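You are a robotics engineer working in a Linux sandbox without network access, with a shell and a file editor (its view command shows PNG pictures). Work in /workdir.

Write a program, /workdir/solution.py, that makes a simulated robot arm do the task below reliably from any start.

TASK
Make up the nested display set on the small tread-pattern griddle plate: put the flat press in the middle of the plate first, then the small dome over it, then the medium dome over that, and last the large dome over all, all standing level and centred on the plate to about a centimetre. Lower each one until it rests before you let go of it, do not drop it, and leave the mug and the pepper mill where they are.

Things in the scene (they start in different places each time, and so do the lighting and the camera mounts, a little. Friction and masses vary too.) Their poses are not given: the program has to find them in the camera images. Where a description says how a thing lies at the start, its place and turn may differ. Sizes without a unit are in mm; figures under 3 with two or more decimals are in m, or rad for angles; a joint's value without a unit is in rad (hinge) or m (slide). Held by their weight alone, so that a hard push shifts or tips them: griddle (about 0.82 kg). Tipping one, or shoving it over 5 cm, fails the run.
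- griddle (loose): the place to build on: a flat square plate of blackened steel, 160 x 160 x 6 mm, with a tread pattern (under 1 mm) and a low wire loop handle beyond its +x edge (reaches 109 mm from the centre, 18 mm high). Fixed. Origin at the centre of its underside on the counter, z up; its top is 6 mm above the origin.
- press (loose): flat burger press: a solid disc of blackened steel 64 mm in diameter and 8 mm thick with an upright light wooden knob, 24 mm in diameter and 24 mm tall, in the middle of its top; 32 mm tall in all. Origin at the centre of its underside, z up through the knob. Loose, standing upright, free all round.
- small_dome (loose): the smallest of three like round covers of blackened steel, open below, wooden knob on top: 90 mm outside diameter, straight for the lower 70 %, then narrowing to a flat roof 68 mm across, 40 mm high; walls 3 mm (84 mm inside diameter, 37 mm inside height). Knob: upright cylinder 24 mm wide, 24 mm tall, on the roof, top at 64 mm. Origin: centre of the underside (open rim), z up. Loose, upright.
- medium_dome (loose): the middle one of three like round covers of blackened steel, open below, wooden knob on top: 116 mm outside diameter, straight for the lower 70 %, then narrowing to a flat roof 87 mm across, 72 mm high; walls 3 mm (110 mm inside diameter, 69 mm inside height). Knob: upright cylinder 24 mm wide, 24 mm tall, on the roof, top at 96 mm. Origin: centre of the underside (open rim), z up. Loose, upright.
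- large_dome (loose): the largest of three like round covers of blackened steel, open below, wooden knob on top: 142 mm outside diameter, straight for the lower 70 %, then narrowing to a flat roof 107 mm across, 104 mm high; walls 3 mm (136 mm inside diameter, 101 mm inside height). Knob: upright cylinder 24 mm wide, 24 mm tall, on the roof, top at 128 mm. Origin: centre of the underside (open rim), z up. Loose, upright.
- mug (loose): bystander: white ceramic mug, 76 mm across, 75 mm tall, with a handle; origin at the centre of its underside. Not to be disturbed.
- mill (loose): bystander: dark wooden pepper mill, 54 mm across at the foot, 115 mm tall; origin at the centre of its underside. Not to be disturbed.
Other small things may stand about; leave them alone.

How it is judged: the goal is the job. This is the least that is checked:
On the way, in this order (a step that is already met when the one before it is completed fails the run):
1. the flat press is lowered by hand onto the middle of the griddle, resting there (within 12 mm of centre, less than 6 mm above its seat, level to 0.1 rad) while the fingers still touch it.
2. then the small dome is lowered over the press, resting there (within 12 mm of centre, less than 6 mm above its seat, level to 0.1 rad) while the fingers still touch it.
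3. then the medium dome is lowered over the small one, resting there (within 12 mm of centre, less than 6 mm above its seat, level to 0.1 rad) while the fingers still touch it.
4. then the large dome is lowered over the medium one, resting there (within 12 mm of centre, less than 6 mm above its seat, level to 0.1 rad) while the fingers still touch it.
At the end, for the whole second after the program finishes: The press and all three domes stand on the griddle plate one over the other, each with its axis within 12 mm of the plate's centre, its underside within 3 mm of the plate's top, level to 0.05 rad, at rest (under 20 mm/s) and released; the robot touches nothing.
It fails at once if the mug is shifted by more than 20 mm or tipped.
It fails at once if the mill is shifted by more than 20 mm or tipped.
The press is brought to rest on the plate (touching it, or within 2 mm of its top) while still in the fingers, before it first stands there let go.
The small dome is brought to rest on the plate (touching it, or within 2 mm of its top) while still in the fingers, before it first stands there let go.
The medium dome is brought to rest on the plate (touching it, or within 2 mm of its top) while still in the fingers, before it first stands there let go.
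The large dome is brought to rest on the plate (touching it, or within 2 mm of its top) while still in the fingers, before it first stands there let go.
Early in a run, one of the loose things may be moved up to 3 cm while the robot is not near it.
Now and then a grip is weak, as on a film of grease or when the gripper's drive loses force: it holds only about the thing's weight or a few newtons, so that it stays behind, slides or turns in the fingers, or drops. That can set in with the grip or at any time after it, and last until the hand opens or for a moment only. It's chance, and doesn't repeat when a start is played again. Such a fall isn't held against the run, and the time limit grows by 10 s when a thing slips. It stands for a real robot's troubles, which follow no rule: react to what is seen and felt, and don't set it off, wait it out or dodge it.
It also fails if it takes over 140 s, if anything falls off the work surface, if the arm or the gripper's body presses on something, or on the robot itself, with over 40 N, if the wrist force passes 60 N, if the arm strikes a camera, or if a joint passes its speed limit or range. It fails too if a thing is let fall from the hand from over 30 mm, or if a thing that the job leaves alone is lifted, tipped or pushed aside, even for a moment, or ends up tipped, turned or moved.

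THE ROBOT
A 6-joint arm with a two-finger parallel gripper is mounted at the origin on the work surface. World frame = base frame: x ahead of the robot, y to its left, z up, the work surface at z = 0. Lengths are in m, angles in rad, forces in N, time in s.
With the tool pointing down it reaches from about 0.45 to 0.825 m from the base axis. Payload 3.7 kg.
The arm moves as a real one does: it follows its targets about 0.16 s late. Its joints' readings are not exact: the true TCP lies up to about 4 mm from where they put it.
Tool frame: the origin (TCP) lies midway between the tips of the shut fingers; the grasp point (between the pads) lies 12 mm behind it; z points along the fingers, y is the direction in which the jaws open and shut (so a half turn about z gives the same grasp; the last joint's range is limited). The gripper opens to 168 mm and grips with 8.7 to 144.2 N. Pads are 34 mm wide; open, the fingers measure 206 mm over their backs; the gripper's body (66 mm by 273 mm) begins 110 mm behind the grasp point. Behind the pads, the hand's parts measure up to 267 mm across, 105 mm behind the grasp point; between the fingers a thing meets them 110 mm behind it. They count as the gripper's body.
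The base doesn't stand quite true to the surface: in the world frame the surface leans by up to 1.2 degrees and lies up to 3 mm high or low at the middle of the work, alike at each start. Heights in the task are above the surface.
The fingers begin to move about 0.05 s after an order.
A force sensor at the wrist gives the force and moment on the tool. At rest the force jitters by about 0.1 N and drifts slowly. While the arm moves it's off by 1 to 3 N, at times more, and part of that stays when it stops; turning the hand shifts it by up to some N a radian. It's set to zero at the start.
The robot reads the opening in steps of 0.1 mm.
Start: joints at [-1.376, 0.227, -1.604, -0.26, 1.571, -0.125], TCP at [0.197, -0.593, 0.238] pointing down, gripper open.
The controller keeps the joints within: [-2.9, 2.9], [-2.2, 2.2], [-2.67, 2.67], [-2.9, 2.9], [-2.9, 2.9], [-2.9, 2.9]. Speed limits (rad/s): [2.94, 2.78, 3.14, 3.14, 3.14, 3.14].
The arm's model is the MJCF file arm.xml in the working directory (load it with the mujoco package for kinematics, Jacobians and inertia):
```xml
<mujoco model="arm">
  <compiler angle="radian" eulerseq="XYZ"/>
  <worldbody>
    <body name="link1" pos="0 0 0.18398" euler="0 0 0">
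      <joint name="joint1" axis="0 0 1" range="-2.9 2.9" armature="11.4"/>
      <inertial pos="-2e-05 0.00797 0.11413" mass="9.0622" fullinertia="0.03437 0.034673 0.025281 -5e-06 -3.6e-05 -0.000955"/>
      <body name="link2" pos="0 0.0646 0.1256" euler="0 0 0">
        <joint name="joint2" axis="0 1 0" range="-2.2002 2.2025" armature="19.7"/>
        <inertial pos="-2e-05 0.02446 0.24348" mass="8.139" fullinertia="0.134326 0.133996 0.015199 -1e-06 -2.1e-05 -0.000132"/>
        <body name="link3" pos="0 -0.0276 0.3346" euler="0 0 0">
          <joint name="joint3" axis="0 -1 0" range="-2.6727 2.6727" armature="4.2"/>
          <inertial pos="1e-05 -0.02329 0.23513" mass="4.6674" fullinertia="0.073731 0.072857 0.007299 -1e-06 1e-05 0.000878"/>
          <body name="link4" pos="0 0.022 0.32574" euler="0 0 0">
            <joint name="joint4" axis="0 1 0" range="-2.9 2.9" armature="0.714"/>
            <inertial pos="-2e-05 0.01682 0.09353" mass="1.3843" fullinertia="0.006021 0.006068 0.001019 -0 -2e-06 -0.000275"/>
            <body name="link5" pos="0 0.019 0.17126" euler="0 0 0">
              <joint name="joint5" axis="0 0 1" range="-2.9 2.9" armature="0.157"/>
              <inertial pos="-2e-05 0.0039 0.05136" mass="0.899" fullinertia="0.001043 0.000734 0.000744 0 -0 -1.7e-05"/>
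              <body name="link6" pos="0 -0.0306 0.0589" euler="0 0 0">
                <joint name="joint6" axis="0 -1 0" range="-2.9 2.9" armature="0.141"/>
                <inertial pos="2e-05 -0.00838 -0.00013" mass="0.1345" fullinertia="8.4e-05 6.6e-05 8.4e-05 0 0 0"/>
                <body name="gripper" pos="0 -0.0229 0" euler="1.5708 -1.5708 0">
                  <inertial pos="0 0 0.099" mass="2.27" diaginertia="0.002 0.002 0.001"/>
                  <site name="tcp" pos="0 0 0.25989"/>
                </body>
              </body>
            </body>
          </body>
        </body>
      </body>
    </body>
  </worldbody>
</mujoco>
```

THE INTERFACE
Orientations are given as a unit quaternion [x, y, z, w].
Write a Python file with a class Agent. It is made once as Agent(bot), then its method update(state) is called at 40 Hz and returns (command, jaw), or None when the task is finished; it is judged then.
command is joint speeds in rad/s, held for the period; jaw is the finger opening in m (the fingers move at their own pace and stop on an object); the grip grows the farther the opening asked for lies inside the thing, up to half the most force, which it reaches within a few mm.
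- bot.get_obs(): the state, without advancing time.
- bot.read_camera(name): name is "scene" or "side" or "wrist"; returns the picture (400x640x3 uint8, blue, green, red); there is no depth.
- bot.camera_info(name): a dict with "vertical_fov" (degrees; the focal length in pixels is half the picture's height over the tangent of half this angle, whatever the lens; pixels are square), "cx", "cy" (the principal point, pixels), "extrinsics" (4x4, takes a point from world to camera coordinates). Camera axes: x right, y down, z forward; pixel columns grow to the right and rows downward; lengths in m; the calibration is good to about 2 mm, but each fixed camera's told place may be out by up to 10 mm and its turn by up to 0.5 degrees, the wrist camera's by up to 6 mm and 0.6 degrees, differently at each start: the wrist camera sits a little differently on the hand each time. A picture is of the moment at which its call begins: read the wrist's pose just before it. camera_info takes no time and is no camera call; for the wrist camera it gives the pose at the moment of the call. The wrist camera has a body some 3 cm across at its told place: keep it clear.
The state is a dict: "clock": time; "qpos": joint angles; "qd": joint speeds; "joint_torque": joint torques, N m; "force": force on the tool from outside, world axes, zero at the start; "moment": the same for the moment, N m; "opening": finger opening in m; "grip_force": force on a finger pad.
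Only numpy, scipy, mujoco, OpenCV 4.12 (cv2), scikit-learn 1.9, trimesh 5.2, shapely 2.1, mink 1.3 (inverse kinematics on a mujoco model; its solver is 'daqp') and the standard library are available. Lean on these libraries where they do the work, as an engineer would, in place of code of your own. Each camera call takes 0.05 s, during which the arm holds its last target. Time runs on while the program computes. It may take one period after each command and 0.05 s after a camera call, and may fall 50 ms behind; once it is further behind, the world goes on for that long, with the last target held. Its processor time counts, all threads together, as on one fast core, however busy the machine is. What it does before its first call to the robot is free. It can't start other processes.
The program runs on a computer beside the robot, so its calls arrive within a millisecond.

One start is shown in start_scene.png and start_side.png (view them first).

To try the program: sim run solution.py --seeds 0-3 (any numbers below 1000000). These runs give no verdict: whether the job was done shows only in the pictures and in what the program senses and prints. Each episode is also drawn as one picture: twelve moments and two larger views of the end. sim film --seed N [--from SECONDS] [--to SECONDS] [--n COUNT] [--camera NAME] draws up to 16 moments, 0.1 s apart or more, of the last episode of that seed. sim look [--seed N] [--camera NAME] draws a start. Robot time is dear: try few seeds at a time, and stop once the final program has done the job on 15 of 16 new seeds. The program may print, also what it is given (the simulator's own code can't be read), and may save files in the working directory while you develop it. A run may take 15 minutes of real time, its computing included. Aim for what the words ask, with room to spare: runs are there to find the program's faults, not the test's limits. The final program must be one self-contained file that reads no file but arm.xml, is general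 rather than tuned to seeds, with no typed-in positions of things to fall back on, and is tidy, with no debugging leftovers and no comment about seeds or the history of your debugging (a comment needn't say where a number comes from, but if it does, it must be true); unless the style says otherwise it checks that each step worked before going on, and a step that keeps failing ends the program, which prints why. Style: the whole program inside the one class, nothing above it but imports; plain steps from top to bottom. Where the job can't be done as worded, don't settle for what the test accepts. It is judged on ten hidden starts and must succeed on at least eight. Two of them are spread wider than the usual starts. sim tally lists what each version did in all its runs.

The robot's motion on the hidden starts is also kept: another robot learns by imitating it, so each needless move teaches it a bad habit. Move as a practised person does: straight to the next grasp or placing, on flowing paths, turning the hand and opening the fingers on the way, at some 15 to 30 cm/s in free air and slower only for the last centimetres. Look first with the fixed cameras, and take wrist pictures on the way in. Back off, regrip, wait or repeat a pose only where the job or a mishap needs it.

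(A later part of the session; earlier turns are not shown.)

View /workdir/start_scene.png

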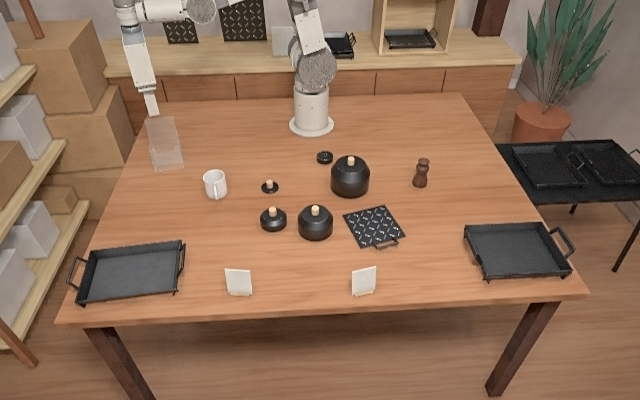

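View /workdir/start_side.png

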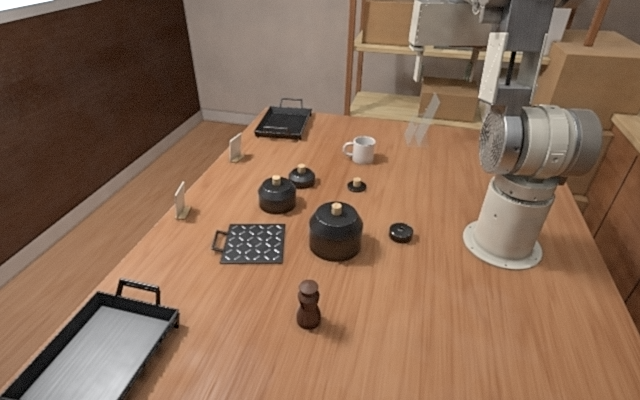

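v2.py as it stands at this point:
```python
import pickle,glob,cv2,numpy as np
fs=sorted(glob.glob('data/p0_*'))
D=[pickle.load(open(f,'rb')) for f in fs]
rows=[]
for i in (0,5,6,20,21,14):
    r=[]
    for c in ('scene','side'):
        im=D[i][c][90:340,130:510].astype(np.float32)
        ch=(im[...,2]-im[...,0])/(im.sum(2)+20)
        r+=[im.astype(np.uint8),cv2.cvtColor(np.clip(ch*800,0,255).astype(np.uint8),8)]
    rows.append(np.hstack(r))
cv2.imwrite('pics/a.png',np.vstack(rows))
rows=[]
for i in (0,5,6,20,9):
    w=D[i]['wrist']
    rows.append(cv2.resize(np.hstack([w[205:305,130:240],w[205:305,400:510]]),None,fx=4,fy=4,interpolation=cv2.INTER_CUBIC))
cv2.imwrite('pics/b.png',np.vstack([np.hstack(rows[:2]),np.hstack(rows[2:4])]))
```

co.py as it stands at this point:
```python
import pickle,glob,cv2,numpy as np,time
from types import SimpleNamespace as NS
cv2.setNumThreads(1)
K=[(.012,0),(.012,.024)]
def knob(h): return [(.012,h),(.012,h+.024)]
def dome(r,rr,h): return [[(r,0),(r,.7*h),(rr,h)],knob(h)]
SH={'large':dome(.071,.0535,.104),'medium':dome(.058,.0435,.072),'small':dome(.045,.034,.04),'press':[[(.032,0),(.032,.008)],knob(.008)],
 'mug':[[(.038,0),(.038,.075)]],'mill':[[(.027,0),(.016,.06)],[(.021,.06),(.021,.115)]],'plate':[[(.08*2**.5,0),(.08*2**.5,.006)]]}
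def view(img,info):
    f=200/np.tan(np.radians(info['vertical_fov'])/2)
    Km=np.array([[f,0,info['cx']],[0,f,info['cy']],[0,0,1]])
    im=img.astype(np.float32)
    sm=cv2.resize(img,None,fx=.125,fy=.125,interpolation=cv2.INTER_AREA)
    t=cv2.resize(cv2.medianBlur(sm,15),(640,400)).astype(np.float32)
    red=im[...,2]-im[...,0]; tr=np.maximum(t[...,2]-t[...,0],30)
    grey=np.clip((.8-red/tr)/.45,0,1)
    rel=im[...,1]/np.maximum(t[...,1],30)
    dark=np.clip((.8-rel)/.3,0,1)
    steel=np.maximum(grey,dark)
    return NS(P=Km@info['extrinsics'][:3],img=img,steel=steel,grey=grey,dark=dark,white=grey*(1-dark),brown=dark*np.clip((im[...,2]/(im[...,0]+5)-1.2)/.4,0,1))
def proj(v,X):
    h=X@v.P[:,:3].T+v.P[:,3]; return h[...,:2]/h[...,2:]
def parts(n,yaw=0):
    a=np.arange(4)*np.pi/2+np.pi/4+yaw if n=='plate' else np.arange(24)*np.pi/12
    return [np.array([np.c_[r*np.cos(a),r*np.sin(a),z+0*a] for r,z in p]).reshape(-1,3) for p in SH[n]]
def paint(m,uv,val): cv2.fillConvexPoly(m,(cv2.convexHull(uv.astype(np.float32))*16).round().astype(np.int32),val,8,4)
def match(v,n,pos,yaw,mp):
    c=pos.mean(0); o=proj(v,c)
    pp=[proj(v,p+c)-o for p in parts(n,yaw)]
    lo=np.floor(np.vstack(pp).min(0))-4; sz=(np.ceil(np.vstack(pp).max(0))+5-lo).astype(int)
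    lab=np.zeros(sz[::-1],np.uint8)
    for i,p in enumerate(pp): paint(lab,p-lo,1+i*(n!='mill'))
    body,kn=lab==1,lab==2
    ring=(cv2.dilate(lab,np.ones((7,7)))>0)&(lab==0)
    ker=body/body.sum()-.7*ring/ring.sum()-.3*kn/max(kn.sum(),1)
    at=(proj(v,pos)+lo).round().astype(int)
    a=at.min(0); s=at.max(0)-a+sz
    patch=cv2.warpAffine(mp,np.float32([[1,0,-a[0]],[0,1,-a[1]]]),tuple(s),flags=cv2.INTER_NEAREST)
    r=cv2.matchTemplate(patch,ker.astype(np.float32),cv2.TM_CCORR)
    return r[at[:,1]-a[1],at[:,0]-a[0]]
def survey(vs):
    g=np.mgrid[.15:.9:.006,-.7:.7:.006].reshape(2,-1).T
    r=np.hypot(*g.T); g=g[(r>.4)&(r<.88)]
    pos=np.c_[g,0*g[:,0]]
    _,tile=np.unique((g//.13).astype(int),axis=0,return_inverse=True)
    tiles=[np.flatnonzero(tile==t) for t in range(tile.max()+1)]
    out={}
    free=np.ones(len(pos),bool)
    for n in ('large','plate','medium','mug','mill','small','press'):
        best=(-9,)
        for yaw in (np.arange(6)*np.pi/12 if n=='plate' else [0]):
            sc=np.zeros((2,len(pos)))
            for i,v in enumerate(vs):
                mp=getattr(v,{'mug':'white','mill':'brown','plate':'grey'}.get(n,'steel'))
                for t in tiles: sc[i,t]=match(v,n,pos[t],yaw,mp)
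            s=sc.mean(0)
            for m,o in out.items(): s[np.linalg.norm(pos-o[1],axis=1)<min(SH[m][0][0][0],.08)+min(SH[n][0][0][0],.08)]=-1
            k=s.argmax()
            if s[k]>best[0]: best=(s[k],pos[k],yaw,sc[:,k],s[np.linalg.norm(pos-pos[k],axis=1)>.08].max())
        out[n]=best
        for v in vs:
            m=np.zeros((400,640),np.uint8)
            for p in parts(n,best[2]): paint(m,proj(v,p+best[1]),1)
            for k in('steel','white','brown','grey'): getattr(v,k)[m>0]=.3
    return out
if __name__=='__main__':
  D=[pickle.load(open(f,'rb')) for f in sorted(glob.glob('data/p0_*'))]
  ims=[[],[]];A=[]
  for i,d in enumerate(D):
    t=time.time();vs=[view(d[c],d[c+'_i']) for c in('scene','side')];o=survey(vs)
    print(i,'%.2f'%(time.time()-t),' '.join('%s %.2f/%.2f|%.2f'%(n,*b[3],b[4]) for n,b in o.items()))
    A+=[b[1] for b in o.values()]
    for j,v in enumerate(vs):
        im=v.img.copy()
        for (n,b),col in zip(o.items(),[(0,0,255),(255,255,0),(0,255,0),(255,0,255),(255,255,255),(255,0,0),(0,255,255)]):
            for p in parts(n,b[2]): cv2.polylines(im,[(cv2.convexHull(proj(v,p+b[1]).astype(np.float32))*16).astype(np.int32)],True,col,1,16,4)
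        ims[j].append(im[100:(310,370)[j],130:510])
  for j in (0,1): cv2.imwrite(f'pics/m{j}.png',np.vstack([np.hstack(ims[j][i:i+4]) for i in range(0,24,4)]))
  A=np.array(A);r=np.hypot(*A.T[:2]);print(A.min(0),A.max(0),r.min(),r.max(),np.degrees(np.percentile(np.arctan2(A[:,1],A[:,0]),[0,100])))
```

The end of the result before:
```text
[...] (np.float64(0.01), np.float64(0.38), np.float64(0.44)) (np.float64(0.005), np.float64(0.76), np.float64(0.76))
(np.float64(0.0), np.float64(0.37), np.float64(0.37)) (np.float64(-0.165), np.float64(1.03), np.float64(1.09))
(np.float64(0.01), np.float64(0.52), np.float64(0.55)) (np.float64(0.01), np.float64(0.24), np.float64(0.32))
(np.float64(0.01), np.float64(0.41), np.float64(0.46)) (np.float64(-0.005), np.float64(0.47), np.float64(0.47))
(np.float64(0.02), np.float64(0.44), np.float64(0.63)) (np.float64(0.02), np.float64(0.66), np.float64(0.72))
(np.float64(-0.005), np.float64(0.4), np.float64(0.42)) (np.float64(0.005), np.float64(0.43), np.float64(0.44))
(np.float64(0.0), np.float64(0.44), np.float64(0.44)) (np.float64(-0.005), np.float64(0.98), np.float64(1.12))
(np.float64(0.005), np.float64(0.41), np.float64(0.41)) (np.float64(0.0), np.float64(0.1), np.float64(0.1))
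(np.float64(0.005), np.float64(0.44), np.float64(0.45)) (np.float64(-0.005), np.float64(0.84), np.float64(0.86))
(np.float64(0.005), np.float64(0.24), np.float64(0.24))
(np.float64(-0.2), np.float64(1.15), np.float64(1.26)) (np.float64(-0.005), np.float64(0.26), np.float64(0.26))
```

```bash
cd /workdir; { sed '/^if __name__/,$d' co.py; cat <<'E'
import mujoco
from scipy.spatial.transform import Rotation as Rot
class Agent:
    def __init__(s,bot):
        s.m=mujoco.MjModel.from_xml_path('arm.xml');s.d=mujoco.MjData(s.m);s.bot=bot;s.g=s.job();s.log=[];s.pics=[];s.jaw=.168
    def fk(s,q):
        s.d.qpos[:]=q;mujoco.mj_kinematics(s.m,s.d);mujoco.mj_comPos(s.m,s.d);return s.d.site_xpos[0].copy(),s.d.site_xmat[0].reshape(3,3).copy()
    def ik(s,p,yaw,q):
        R=Rot.from_euler('xz',[np.pi,yaw]).as_matrix();J=np.zeros((6,6));q=q.copy()
        for _ in range(4):
            x,r=s.fk(q);mujoco.mj_jacSite(s.m,s.d,J[:3],J[3:],0)
            q+=np.linalg.solve(J.T@J+1e-5*np.eye(6),J.T@np.r_[p-x,Rot.from_matrix(R@r.T).as_rotvec()])
        return q
    def update(s,st):
        s.st=st
        c=next(s.g,None)
        if c is None:
            pickle.dump((s.log,s.pics,s.o),open('data/p1_%d.pkl'%time.time_ns(),'wb'));return None
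        s.log.append((st,s.q.copy(),c,s.jaw));s.q=s.q+c*.025
        return c,s.jaw
    def snap(s):
        s.pics.append((s.bot.get_obs(),s.bot.camera_info('wrist'),s.bot.read_camera('wrist')))
    def go(s,p,T,every=0):
        p0,R=s.fk(s.q);y0=np.arctan2(R[1,0],R[0,0]);y1=np.arctan2(p[1],p[0]);n=int(T*40)
        for i in range(1,n+1):
            u=i/n;u=u*u*(3-2*u)
            if every and i%every==0:s.snap()
            yield (s.ik(p0+u*(p-p0),y0+u*(y1-y0),s.q)-s.q)*40
    def job(s):
        s.o=o=survey([view(s.bot.read_camera(c),s.bot.camera_info(c)) for c in('scene','side')])
        s.q=s.st['qpos'].copy()
        yield np.zeros(6)
        s.jaw=.07
        for n,h in(('press',.032),('plate',.03),('small',.064),('medium',.096),('large',.128)):
            p=o[n][1]
            yield from s.go(p+[0,0,.21],2,20)
            yield from s.go(p+[0,0,h+.025],1,13)
            for _ in range(16): yield np.zeros(6)
            s.snap()
            yield from s.go(p+[0,0,.21],.8)
E
} > probe1.py; sim run probe1.py --seeds 1-1; cat > v3.py <<'E'
import pickle,glob,cv2,numpy as np
log,pics,o=pickle.load(open(sorted(glob.glob('data/p1_*'))[-1],'rb'))
np.set_printoptions(precision=4,suppress=True,linewidth=200)
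for st,q,c,j in log[:110]: print('%.3f tgt %.4f q %.4f cmd %.3f qd %.3f op %.4f'%(st['clock'],q[0],st['qpos'][0],c[0],st['qd'][0],st['opening']),st['force'].round(1))
print(log[-1][0]['qpos']-log[-1][1],[ (l[0]['qpos']-l[1]) for l in log if not l[2].any()][15::16])
ims=[pics[i][2] for i in (3,5,7,11,13,15,19,23,27,31,35,39)]
cv2.imwrite('pics/a.png',np.vstack([np.hstack(ims[i:i+3]) for i in range(0,12,3)]))
E
python v3.py
```

View /workdir/pics/a.png

```text
seed 1: ran (25.37 s, 0.94 s of it while the program computed)
  peaks (forces smoothed over 0.04 s; joint_speed as a share of its limit): {'wrist_N': 3.04, 'joint_speed': 0.35}
seed 1 drawn, picture: /workdir/pics/film_25_1.png
1 run
0.000 tgt -1.3761 q -1.3761 cmd 0.000 qd -0.000 op 0.1680 [0. 0. 0.]
1.067 tgt -1.3761 q -1.3761 cmd 0.012 qd -0.000 op 0.1680 [0. 0. 0.]
1.092 tgt -1.3758 q -1.3761 cmd 0.035 qd 0.002 op 0.1680 [-0.   0.1  0.1]
1.117 tgt -1.3749 q -1.3761 cmd 0.057 qd 0.000 op 0.1680 [ 0. -0. -0.]
1.142 tgt -1.3735 q -1.3761 cmd 0.079 qd 0.000 op 0.1668 [-0.2 -0.  -0.5]
1.167 tgt -1.3715 q -1.3761 cmd 0.100 qd -0.001 op 0.1646 [-0.3 -0.1 -0.3]
1.192 tgt -1.3690 q -1.3760 cmd 0.121 qd 0.007 op 0.1617 [-0.6 -0.4 -0.1]
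1.217 tgt -1.3660 q -1.3757 cmd 0.142 qd 0.018 op 0.1584 [-0.7 -0.5  0.2]
1.242 tgt -1.3625 q -1.3752 cmd 0.162 qd 0.031 op 0.1548 [-1.  -0.7  0.2]
1.267 tgt -1.3584 q -1.3742 cmd 0.182 qd 0.050 op 0.1511 [-0.8 -0.4  0.5]
1.292 tgt -1.3539 q -1.3727 cmd 0.201 qd 0.071 op 0.1473 [-1.1 -0.9  1. ]
1.317 tgt -1.3489 q -1.3707 cmd 0.220 qd 0.091 op 0.1435 [-1.1 -0.8  1. ]
1.342 tgt -1.3434 q -1.3681 cmd 0.238 qd 0.115 op 0.1396 [-0.5 -0.7  0.8]
1.367 tgt -1.3374 q -1.3650 cmd 0.256 qd 0.136 op 0.1358 [-0.4 -0.2  0.9]
1.392 tgt -1.3310 q -1.3613 cmd 0.274 qd 0.158 op 0.1319 [-0.1 -0.1 -0.3]
1.417 tgt -1.3241 q -1.3571 cmd 0.292 qd 0.179 op 0.1279 [-0.1 -0.8 -0.1]
1.442 tgt -1.3168 q -1.3523 cmd 0.309 qd 0.200 op 0.1241 [ 1.2  0.3 -1.1]
1.467 tgt -1.3091 q -1.3471 cmd 0.325 qd 0.221 op 0.1202 [-0.4  0.5 -1.2]
1.492 tgt -1.3010 q -1.3413 cmd 0.342 qd 0.239 op 0.1163 [-0.9 -0.   0.4]
1.517 tgt -1.2925 q -1.3351 cmd 0.357 qd 0.257 op 0.1123 [-0.4 -1.3  0.5]
1.542 tgt -1.2835 q -1.3285 cmd 0.373 qd 0.275 op 0.1085 [-0.9 -0.1  0.5]
1.617 tgt -1.2742 q -1.3065 cmd 0.388 qd 0.288 op 0.0967 [ 0.2  3.2 -2.1]
1.642 tgt -1.2645 q -1.2996 cmd 0.402 qd 0.262 op 0.0929 [ 0.3  3.5 -1.1]
1.667 tgt -1.2545 q -1.2933 cmd 0.416 qd 0.244 op 0.0890 [-0.7  2.4 -0.1]
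1.692 tgt -1.2441 q -1.2873 cmd 0.430 qd 0.243 op 0.0851 [-0.3 -0.2 -0. ]
1.717 tgt -1.2333 q -1.2811 cmd 0.442 qd 0.256 op 0.0812 [-1.2 -0.8  0.1]
1.742 tgt -1.2223 q -1.2744 cmd 0.455 qd 0.278 op 0.0772 [-1.9  0.  -0.5]
1.767 tgt -1.2109 q -1.2671 cmd 0.467 qd 0.306 op 0.0743 [-2.3  0.1  0.8]
1.792 tgt -1.1992 q -1.2591 cmd 0.478 qd 0.336 op 0.0726 [-2.6  0.7  0.9]
1.817 tgt -1.1873 q -1.2502 cmd 0.488 qd 0.368 op 0.0715 [-0.3  1.2  1.1]
1.842 tgt -1.1751 q -1.2407 cmd 0.498 qd 0.396 op 0.0709 [-0.4  0.4  2.9]
1.867 tgt -1.1626 q -1.2305 cmd 0.507 qd 0.419 op 0.0706 [-0.9  0.4  3.9]
1.892 tgt -1.1500 q -1.2198 cmd 0.515 qd 0.439 op 0.0703 [-0.8  0.1  1.7]
1.917 tgt -1.1371 q -1.2085 cmd 0.523 qd 0.456 op 0.0702 [0.5 0.5 1.5]
1.942 tgt -1.1240 q -1.1970 cmd 0.530 qd 0.471 op 0.0701 [ 2.7  2.6 -1.1]
1.967 tgt -1.1108 q -1.1850 cmd 0.536 qd 0.486 op 0.0701 [0.1 2.4 0.7]
1.992 tgt -1.0974 q -1.1728 cmd 0.541 qd 0.494 op 0.0701 [ 0.   0.9 -0.2]
2.017 tgt -1.0839 q -1.1603 cmd 0.545 qd 0.503 op 0.0700 [ 0.   0.6 -0.6]
2.042 tgt -1.0702 q -1.1477 cmd 0.548 qd 0.511 op 0.0700 [-0.1  1.2  0.7]
2.067 tgt -1.0565 q -1.1348 cmd 0.551 qd 0.520 op 0.0700 [0.5 1.6 0.1]
2.092 tgt -1.0428 q -1.1217 cmd 0.553 qd 0.525 op 0.0700 [ 1.9  1.2 -0.5]
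2.167 tgt -1.0289 q -1.0825 cmd 0.553 qd 0.488 op 0.0700 [ 4.9  4.1 -1.3]
2.192 tgt -1.0151 q -1.0710 cmd 0.553 qd 0.432 op 0.0700 [ 5.3  5.5 -1.3]
2.217 tgt -1.0013 q -1.0607 cmd 0.552 qd 0.398 op 0.0700 [ 4.   2.9 -1.7]
2.242 tgt -0.9875 q -1.0510 cmd 0.550 qd 0.383 op 0.0700 [ 3.7  2.8 -1.8]
2.267 tgt -0.9737 q -1.0413 cmd 0.547 qd 0.392 op 0.0700 [2.1 1.2 0.9]
2.292 tgt -0.9600 q -1.0313 cmd 0.543 qd 0.412 op 0.0700 [1.8 1.3 1.3]
2.317 tgt -0.9464 q -1.0206 cmd 0.539 qd 0.441 op 0.0700 [1.8 1.1 1.1]
2.342 tgt -0.9330 q -1.0093 cmd 0.533 qd 0.468 op 0.0700 [0.2 1.7 1. ]
2.367 tgt -0.9196 q -0.9973 cmd 0.527 qd 0.494 op 0.0700 [1.6 1.5 2.1]
2.392 tgt -0.9065 q -0.9847 cmd 0.520 qd 0.511 op 0.0700 [1.6 1.8 2.2]
2.417 tgt -0.8935 q -0.9718 cmd 0.512 qd 0.524 op 0.0700 [ 1.1 -0.2  1.2]
2.442 tgt -0.8807 q -0.9585 cmd 0.503 qd 0.533 op 0.0700 [0.1 0.3 0.1]
2.467 tgt -0.8681 q -0.9452 cmd 0.493 qd 0.536 op 0.0700 [ 1.6  1.1 -0.3]
2.492 tgt -0.8558 q -0.9318 cmd 0.483 qd 0.535 op 0.0700 [ 2.5  3.  -0.3]
2.517 tgt -0.8437 q -0.9185 cmd 0.472 qd 0.530 op 0.0700 [1.3 3.  2.3]
2.542 tgt -0.8319 q -0.9053 cmd 0.460 qd 0.525 op 0.0700 [1.3 3.1 0.2]
2.567 tgt -0.8204 q -0.8923 cmd 0.448 qd 0.517 op 0.0700 [ 2.2  3.2 -1.5]
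2.592 tgt -0.8092 q -0.8794 cmd 0.435 qd 0.508 op 0.0700 [2.3 4.1 0.2]
2.617 tgt -0.7984 q -0.8668 cmd 0.421 qd 0.497 op 0.0700 [3.2 3.1 2.7]
2.642 tgt -0.7878 q -0.8545 cmd 0.407 qd 0.487 op 0.0700 [3.2 3.  0.9]
2.717 tgt -0.7777 q -0.8198 cmd 0.392 qd 0.414 op 0.0700 [4.8 2.4 1.4]
2.742 tgt -0.7679 q -0.8102 cmd 0.376 qd 0.361 op 0.0700 [3.4 3.5 2.7]
2.767 tgt -0.7585 q -0.8017 cmd 0.360 qd 0.319 op 0.0700 [2.2 3.9 0.6]
2.792 tgt -0.7495 q -0.7940 cmd 0.344 qd 0.299 op 0.0700 [1.9 3.2 1.4]
2.817 tgt -0.7409 q -0.7866 cmd 0.327 qd 0.294 op 0.0700 [0.9 2.2 1.2]
2.842 tgt -0.7327 q -0.7792 cmd 0.309 qd 0.299 op 0.0700 [ 2.1  2.  -0.2]
2.867 tgt -0.7250 q -0.7716 cmd 0.291 qd 0.307 op 0.0700 [ 1.8  3.5 -0.5]
2.892 tgt -0.7177 q -0.7638 cmd 0.272 qd 0.315 op 0.0700 [1.  3.3 0.4]
2.917 tgt -0.7109 q -0.7559 cmd 0.253 qd 0.319 op 0.0700 [0.8 1.8 0.1]
2.942 tgt -0.7046 q -0.7478 cmd 0.234 qd 0.321 op 0.0700 [1.1 1.9 1.2]
2.967 tgt -0.6987 q -0.7399 cmd 0.214 qd 0.317 op 0.0700 [0.9 2.9 0.4]
2.992 tgt -0.6934 q -0.7320 cmd 0.194 qd 0.308 op 0.0700 [ 1.1  2.9 -0.2]
3.017 tgt -0.6885 q -0.7245 cmd 0.173 qd 0.297 op 0.0700 [ 2.5  3.2 -0.7]
3.042 tgt -0.6842 q -0.7173 cmd 0.151 qd 0.280 op 0.0700 [ 2.4  2.4 -0.7]
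3.067 tgt -0.6804 q -0.7105 cmd 0.130 qd 0.259 op 0.0700 [ 2.   3.5 -0.6]
3.092 tgt -0.6772 q -0.7042 cmd 0.107 qd 0.241 op 0.0700 [ 2.5  3.8 -1.7]
3.117 tgt -0.6745 q -0.6985 cmd 0.084 qd 0.219 op 0.0700 [3.7 3.2 0.2]
3.142 tgt -0.6724 q -0.6933 cmd 0.061 qd 0.197 op 0.0700 [2.9 3.8 0.3]
3.167 tgt -0.6709 q -0.6887 cmd 0.037 qd 0.175 op 0.0700 [3.1 4.1 0.4]
3.192 tgt -0.6699 q -0.6846 cmd 0.012 qd 0.152 op 0.0700 [ 3.8  3.7 -1.1]
3.267 tgt -0.6696 q -0.6758 cmd -0.000 qd 0.084 op 0.0700 [ 3.4  4.4 -0.8]
3.292 tgt -0.6696 q -0.6740 cmd -0.000 qd 0.062 op 0.0700 [ 3.5  4.6 -0.8]
3.317 tgt -0.6696 q -0.6727 cmd 0.000 qd 0.041 op 0.0700 [ 2.7  3.9 -0.6]
3.342 tgt -0.6696 q -0.6719 cmd -0.000 qd 0.027 op 0.0700 [ 2.3  3.7 -0.3]
3.367 tgt -0.6696 q -0.6714 cmd -0.000 qd 0.014 op 0.0700 [2.3 3.4 0.4]
3.392 tgt -0.6696 q -0.6712 cmd 0.000 qd 0.005 op 0.0700 [ 1.7  3.8 -0.5]
3.417 tgt -0.6696 q -0.6711 cmd 0.000 qd 0.001 op 0.0700 [2.2 3.8 0.6]
3.442 tgt -0.6696 q -0.6711 cmd -0.000 qd -0.001 op 0.0700 [2.1 3.  2. ]
3.467 tgt -0.6696 q -0.6711 cmd -0.000 qd -0.000 op 0.0700 [2.2 3.3 2.3]
3.492 tgt -0.6696 q -0.6711 cmd 0.000 qd 0.001 op 0.0700 [2.2 2.7 1.8]
3.517 tgt -0.6696 q -0.6711 cmd -0.000 qd -0.001 op 0.0700 [0.7 3.  2.6]
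3.542 tgt -0.6696 q -0.6711 cmd 0.000 qd 0.000 op 0.0700 [1.  3.  1.5]
3.567 tgt -0.6696 q -0.6711 cmd -0.000 qd 0.002 op 0.0700 [1.2 3.1 0.4]
3.642 tgt -0.6696 q -0.6711 cmd 0.000 qd 0.002 op 0.0700 [ 3.4  2.7 -2. ]
3.667 tgt -0.6696 q -0.6711 cmd 0.000 qd -0.000 op 0.0700 [ 1.1  3.6 -2.3]
3.692 tgt -0.6696 q -0.6711 cmd -0.000 qd 0.000 op 0.0700 [ 0.7  3.2 -2.2]
3.717 tgt -0.6696 q -0.6711 cmd -0.000 qd 0.001 op 0.0700 [ 2.   3.7 -0.5]
3.742 tgt -0.6696 q -0.6711 cmd 0.000 qd 0.001 op 0.0700 [3.  3.6 0.5]
3.767 tgt -0.6696 q -0.6711 cmd 0.000 qd -0.001 op 0.0700 [2.6 3.9 0.8]
3.792 tgt -0.6696 q -0.6711 cmd -0.000 qd 0.000 op 0.0700 [3.3 3.4 1.8]
3.817 tgt -0.6696 q -0.6711 cmd -0.000 qd -0.001 op 0.0700 [3.1 3.2 1.4]
3.842 tgt -0.6696 q -0.6711 cmd 0.000 qd 0.000 op 0.0700 [2.  3.9 1. ]
3.867 tgt -0.6696 q -0.6711 cmd -0.000 qd 0.001 op 0.0700 [1.5 3.1 0.2]
3.892 tgt -0.6696 q -0.6711 cmd -0.000 qd 0.000 op 0.0700 [1.2 2.8 0.7]
3.917 tgt -0.6696 q -0.6711 cmd 0.000 qd -0.001 op 0.0700 [ 0.2  3.8 -1.1]
3.942 tgt -0.6696 q -0.6711 cmd 0.000 qd 0.000 op 0.0700 [ 0.4  2.5 -2.9]
4.017 tgt -0.6696 q -0.6711 cmd -0.000 qd 0.000 op 0.0700 [ 1.9  3.4 -2.4]
4.042 tgt -0.6696 q -0.6711 cmd 0.000 qd 0.001 op 0.0700 [ 1.9  4.5 -2.5]
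4.067 tgt -0.6696 q -0.6711 cmd -0.000 qd 0.001 op 0.0700 [ 1.8  4.7 -2.2]
[-0.      0.0058 -0.0131 -0.0221 -0.0002 -0.    ] [array([-0.0002, -0.0015,  0.0013, -0.0001,  0.0002,  0.    ]), array([-0.0003, -0.0022,  0.0013,  0.0002, -0.0002, -0.    ]), array([ 0.    , -0.0008,  0.0012, -0.0002,  0.0001, -0.    ]), array([ 0.0001, -0.0004,  0.0012, -0.0003, -0.    , -0.0001]), array([-0.    , -0.0003,  0.001 , -0.0004, -0.0002,  0.    ])]
```

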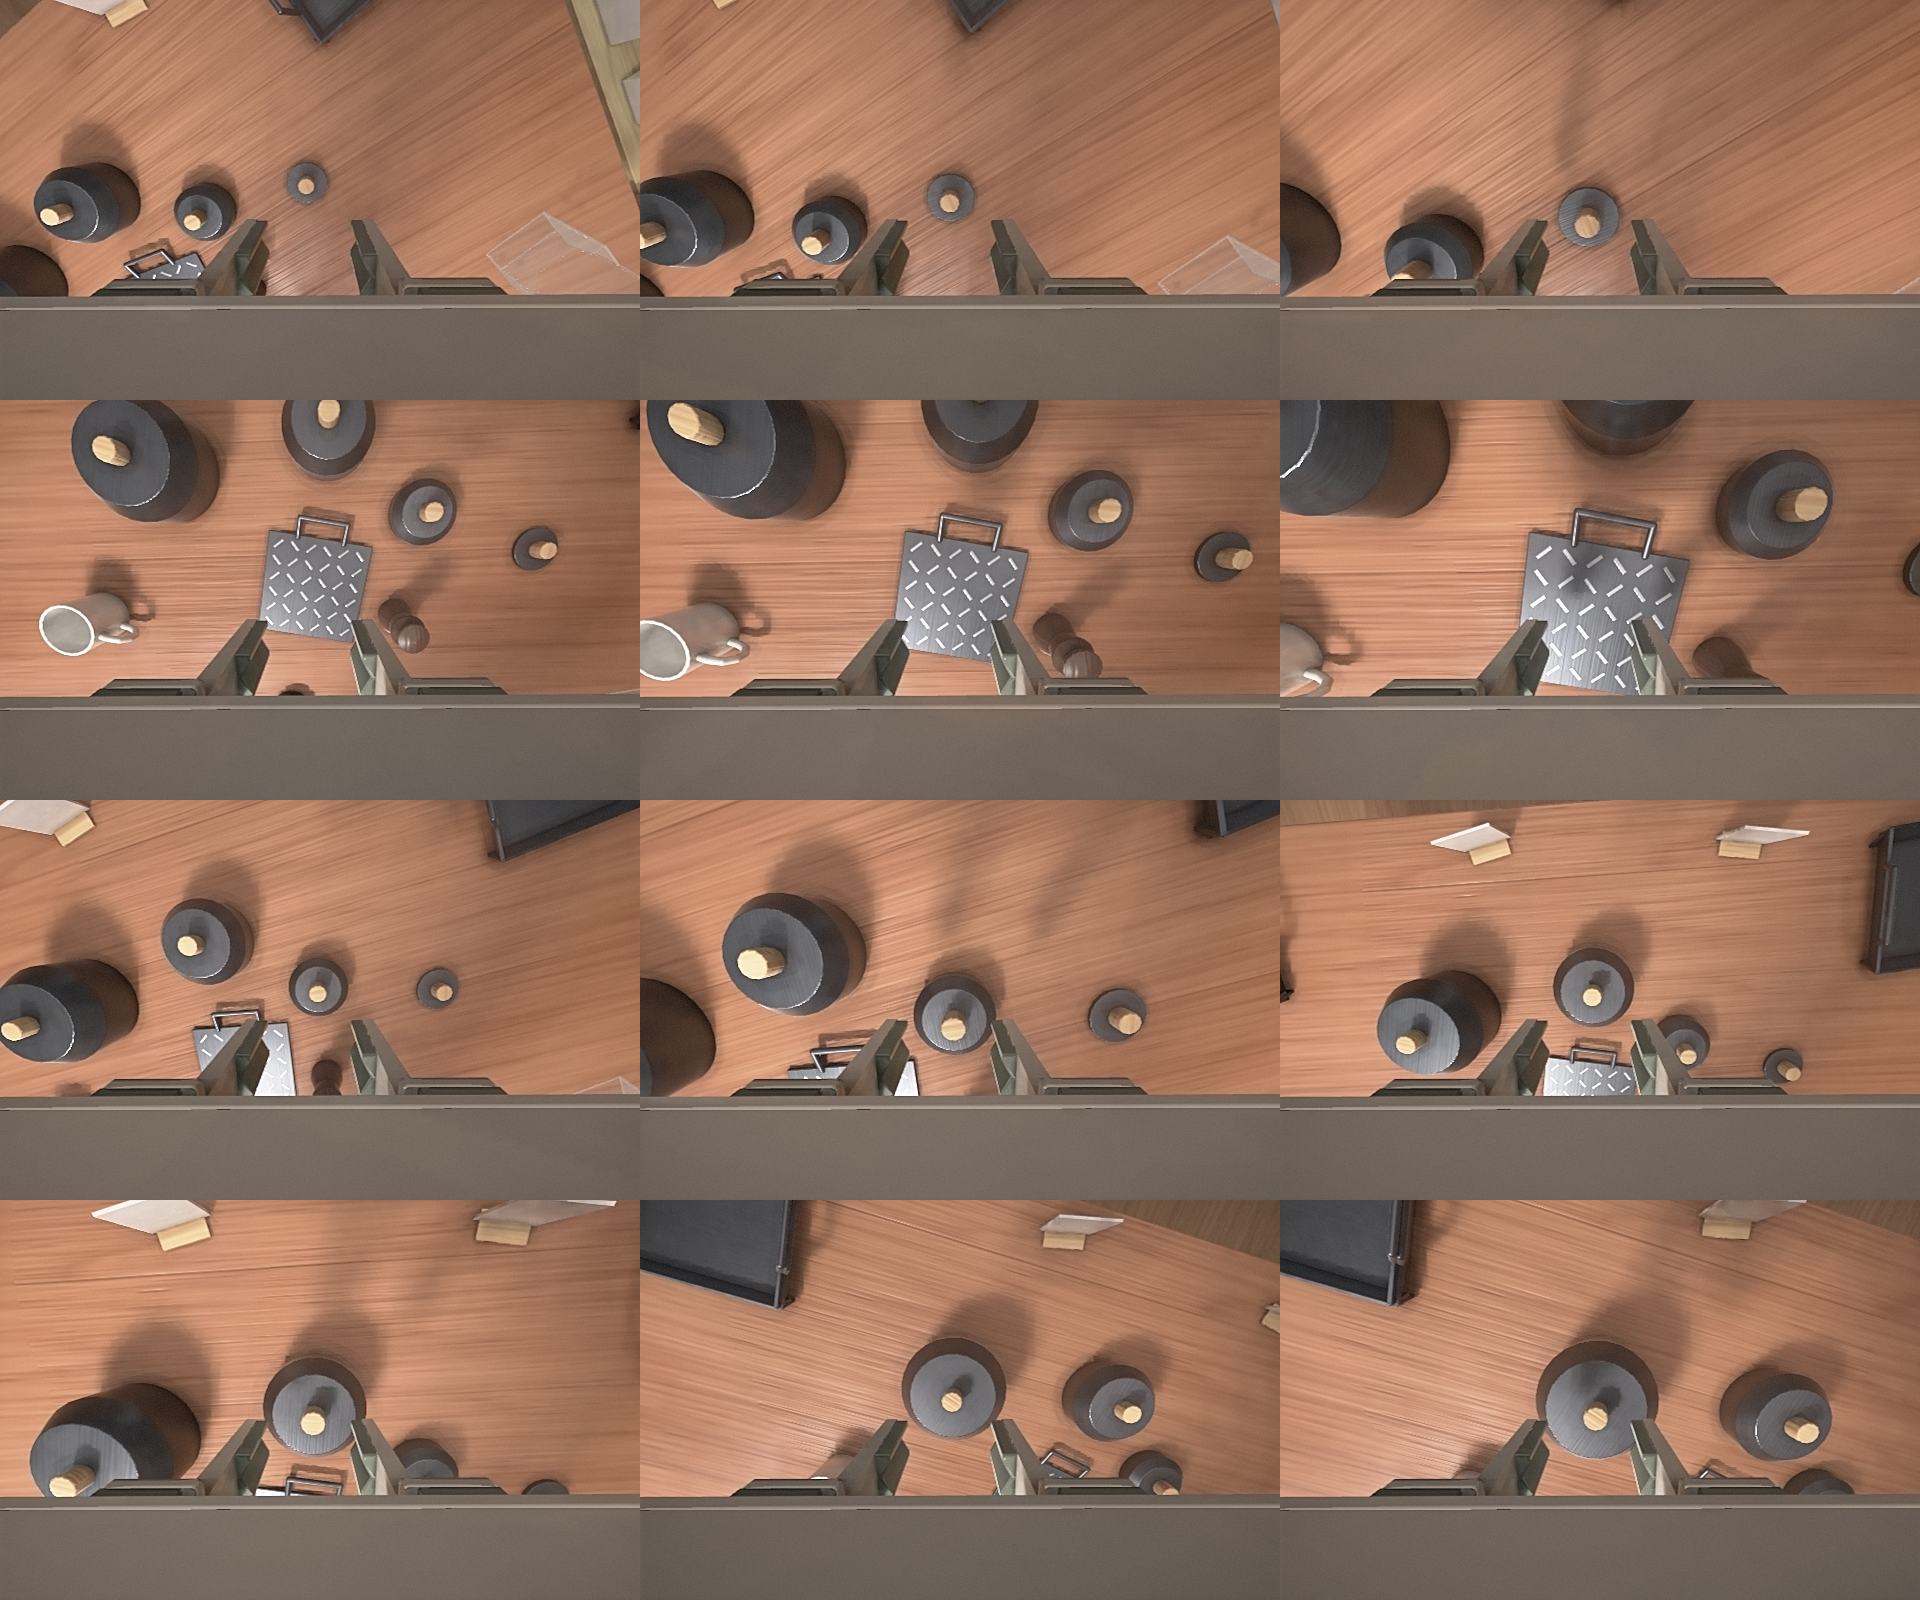

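```bash
cd /workdir; cat > co2.py <<'E'
from co import *
import co,sys
def view(img,info):
    f=200/np.tan(np.radians(info['vertical_fov'])/2)
    Km=np.array([[f,0,info['cx']],[0,f,info['cy']],[0,0,1]])
    im=img.astype(np.float32)
    F=cv2.GaussianBlur(im[...,2]-.6*im[...,0],(0,0),1.)
    g=np.dstack(np.gradient(F)[::-1])
    m=np.linalg.norm(g,axis=2,keepdims=True)
    return NS(P=Km@info['extrinsics'][:3],img=img,g=g/np.sqrt(m*m+8**2))
def match(v,n,pos,yaw):
    c=pos.mean(0); o=proj(v,c)
    pp=[proj(v,p+c)-o for p in parts(n,yaw)]
    lo=np.floor(np.vstack(pp).min(0))-3; sz=(np.ceil(np.vstack(pp).max(0))+4-lo).astype(int)
    lab=np.full(sz[::-1]*4,255,np.uint8)
    for i,p in enumerate(pp): cv2.fillConvexPoly(lab,(cv2.convexHull(((p-lo)*4+1.5).astype(np.float32))).round().astype(np.int32),255*i*(n!='mill'))
    ker=np.dstack(np.gradient(cv2.resize(lab,tuple(sz),interpolation=cv2.INTER_AREA).astype(np.float32))[::-1])
    ker/=np.linalg.norm(ker,axis=2).sum()
    at=(proj(v,pos)+lo).round().astype(int)
    a=at.min(0); s=at.max(0)-a+sz
    patch=cv2.warpAffine(v.g,np.float32([[1,0,-a[0]],[0,1,-a[1]]]),tuple(s),flags=cv2.INTER_NEAREST)
    r=cv2.matchTemplate(patch,ker.astype(np.float32),cv2.TM_CCORR)
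    return r[at[:,1]-a[1],at[:,0]-a[0]]
def survey(vs):
    G=np.mgrid[.15:.9:.004,-.72:.72:.004]; sh=G.shape[1:]; g=G.reshape(2,-1).T
    r=np.hypot(*g.T); ok=np.flatnonzero((r>.4)&(r<.88)&(abs(g[:,1])<2*g[:,0]))
    pos=np.c_[g,0*g[:,0]]
    key=(g[ok]//.15)@[100,1]
    tiles=[ok[key==t] for t in np.unique(key)]
    S={};Y={}
    for n in SH:
        yaws=np.arange(10)*np.pi/20 if n=='plate' else [0];al=[]
        for yaw in yaws:
            tot=0
            for v in vs:
                sc=np.zeros(len(pos),np.float32)
                for t in tiles: sc[t]=match(v,n,pos[t],yaw)
                tot=tot+cv2.GaussianBlur(cv2.dilate(sc.reshape(sh),np.ones((7,7))),(0,0),1).ravel()/2
            al.append(tot)
        S[n]=np.max(al,0);Y[n]=np.array(yaws)[np.argmax(al,0)]
    out={}
    while S:
        n=max(S,key=lambda n:S[n].max());s=S.pop(n);k=s.argmax();d=np.linalg.norm(pos-pos[k],axis=1)
        out[n]=(s[k],pos[k],Y[n][k],(s[k],max([S[m][d<.05].max() for m in S]+[0])),s[d>.08].max())
        for m in S: S[m][d<min(SH[m][0][0][0],.08)+min(SH[n][0][0][0],.08)]=-1
    return {n:out[n] for n in ('large','plate','medium','mug','mill','small','press')}
exec(open('co.py').read().split("if __name__=='__main__':")[1].join(['if __name__=="__main__":','']))
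E
python co2.py
```

View /workdir/pics/m0.png

```text
0 2.30 large 0.60/0.38|0.20 plate 0.73/0.36|0.34 medium 0.69/0.43|0.42 mug 0.43/0.00|0.29 mill 0.63/0.35|0.32 small 0.80/0.50|0.38 press 0.82/0.31|0.43
1 2.28 large 0.76/0.43|0.29 plate 0.76/0.38|0.32 medium 0.72/0.46|0.25 mug 0.48/0.00|0.36 mill 0.55/0.32|0.29 small 0.78/0.53|0.39 press 0.78/0.31|0.42
2 2.19 large 0.77/0.42|0.32 plate 0.74/0.43|0.31 medium 0.84/0.53|0.45 mug 0.41/0.00|0.37 mill 0.61/0.33|0.30 small 0.87/0.50|0.45 press 0.87/0.36|0.34
3 2.17 large 0.82/0.45|0.30 plate 0.69/0.36|0.36 medium 0.73/0.46|0.35 mug 0.45/0.00|0.38 mill 0.61/0.42|0.31 small 0.86/0.52|0.46 press 0.80/0.27|0.43
4 2.20 large 0.77/0.44|0.30 plate 0.76/0.43|0.37 medium 0.73/0.46|0.32 mug 0.32/0.00|0.26 mill 0.55/0.35|0.35 small 0.72/0.47|0.28 press 0.85/0.31|0.48
5 2.16 large 0.65/0.41|0.18 plate 0.65/0.30|0.32 medium 0.68/0.47|0.34 mug 0.35/0.00|0.30 mill 0.68/0.41|0.36 small 0.67/0.41|0.30 press 0.63/0.29|0.25
6 2.23 large 0.68/0.38|0.27 plate 0.55/0.32|0.28 medium 0.56/0.49|0.33 mug 0.45/0.00|0.28 mill 0.63/0.36|0.36 small 0.72/0.43|0.35 press 0.64/0.32|0.37
7 2.16 large 0.76/0.44|0.26 plate 0.65/0.30|0.29 medium 0.72/0.45|0.35 mug 0.40/0.00|0.27 mill 0.57/0.36|0.26 small 0.71/0.46|0.29 press 0.67/0.28|0.34
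8 2.08 large 0.72/0.40|0.30 plate 0.68/0.35|0.27 medium 0.69/0.45|0.31 mug 0.33/0.00|0.29 mill 0.48/0.29|0.26 small 0.75/0.48|0.39 press 0.71/0.27|0.32
9 2.17 large 0.74/0.43|0.28 plate 0.70/0.30|0.40 medium 0.63/0.47|0.29 mug 0.44/0.00|0.39 mill 0.63/0.34|0.37 small 0.81/0.46|0.43 press 0.76/0.32|0.41
10 2.18 large 0.74/0.45|0.36 plate 0.64/0.34|0.28 medium 0.68/0.53|0.31 mug 0.48/0.27|0.35 mill 0.41/0.00|0.26 small 0.62/0.45|0.30 press 0.58/0.30|0.38
11 2.21 large 0.70/0.38|0.21 plate 0.60/0.25|0.24 medium 0.76/0.46|0.42 mug 0.42/0.00|0.29 mill 0.62/0.36|0.24 small 0.77/0.46|0.42 press 0.76/0.30|0.40
12 2.19 large 0.66/0.40|0.32 plate 0.65/0.39|0.33 medium 0.74/0.43|0.37 mug 0.56/0.00|0.31 mill 0.66/0.34|0.34 small 0.78/0.44|0.42 press 0.66/0.37|0.34
13 2.14 large 0.83/0.42|0.33 plate 0.77/0.42|0.28 medium 0.80/0.50|0.35 mug 0.42/0.00|0.36 mill 0.59/0.38|0.30 small 0.84/0.49|0.45 press 0.80/0.34|0.37
14 2.26 large 0.79/0.42|0.27 plate 0.69/0.41|0.26 medium 0.82/0.51|0.39 mug 0.35/0.00|0.26 mill 0.43/0.32|0.25 small 0.82/0.47|0.42 press 0.76/0.32|0.40
15 2.21 large 0.71/0.38|0.24 plate 0.76/0.37|0.33 medium 0.63/0.42|0.23 mug 0.31/0.00|0.28 mill 0.53/0.33|0.27 small 0.77/0.42|0.36 press 0.80/0.31|0.43
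16 2.32 large 0.73/0.47|0.31 plate 0.69/0.51|0.28 medium 0.77/0.49|0.46 mug 0.58/0.00|0.26 mill 0.60/0.38|0.40 small 0.82/0.51|0.46 press 0.79/0.32|0.37
17 2.22 large 0.69/0.44|0.23 plate 0.61/0.27|0.23 medium 0.73/0.54|0.48 mug 0.40/0.00|0.23 mill 0.67/0.41|0.35 small 0.61/0.43|0.28 press 0.76/0.34|0.45
18 2.22 large 0.80/0.43|0.24 plate 0.83/0.43|0.41 medium 0.81/0.49|0.46 mug 0.42/0.00|0.39 mill 0.51/0.37|0.28 small 0.85/0.51|0.50 press 0.85/0.36|0.51
19 2.21 large 0.76/0.44|0.35 plate 0.81/0.33|0.43 medium 0.73/0.59|0.28 mug 0.52/0.00|0.37 mill 0.71/0.40|0.33 small 0.76/0.49|0.42 press 0.57/0.24|0.31
20 2.17 large 0.64/0.37|0.21 plate 0.64/0.30|0.28 medium 0.66/0.47|0.35 mug 0.40/0.00|0.27 mill 0.58/0.41|0.27 small 0.70/0.41|0.35 press 0.57/0.26|0.28
21 2.25 large 0.61/0.38|0.24 plate 0.71/0.41|0.36 medium 0.69/0.48|0.38 mug 0.56/0.34|0.36 mill 0.55/0.23|0.28 small 0.49/0.00|0.25 press 0.80/0.30|0.37
22 2.23 large 0.69/0.35|0.19 plate 0.73/0.50|0.34 medium 0.69/0.43|0.39 mug 0.35/0.00|0.34 mill 0.52/0.28|0.32 small 0.74/0.49|0.42 press 0.73/0.29|0.37
23 2.20 large 0.76/0.38|0.28 plate 0.76/0.42|0.38 medium 0.73/0.45|0.28 mug 0.35/0.00|0.27 mill 0.60/0.33|0.31 small 0.77/0.45|0.38 press 0.80/0.32|0.40
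[ 0.358 -0.464  0.   ] [0.746 0.496 0.   ] 0.4172529209005013 0.878528314853881 [-50.24570029  48.29484098]
```

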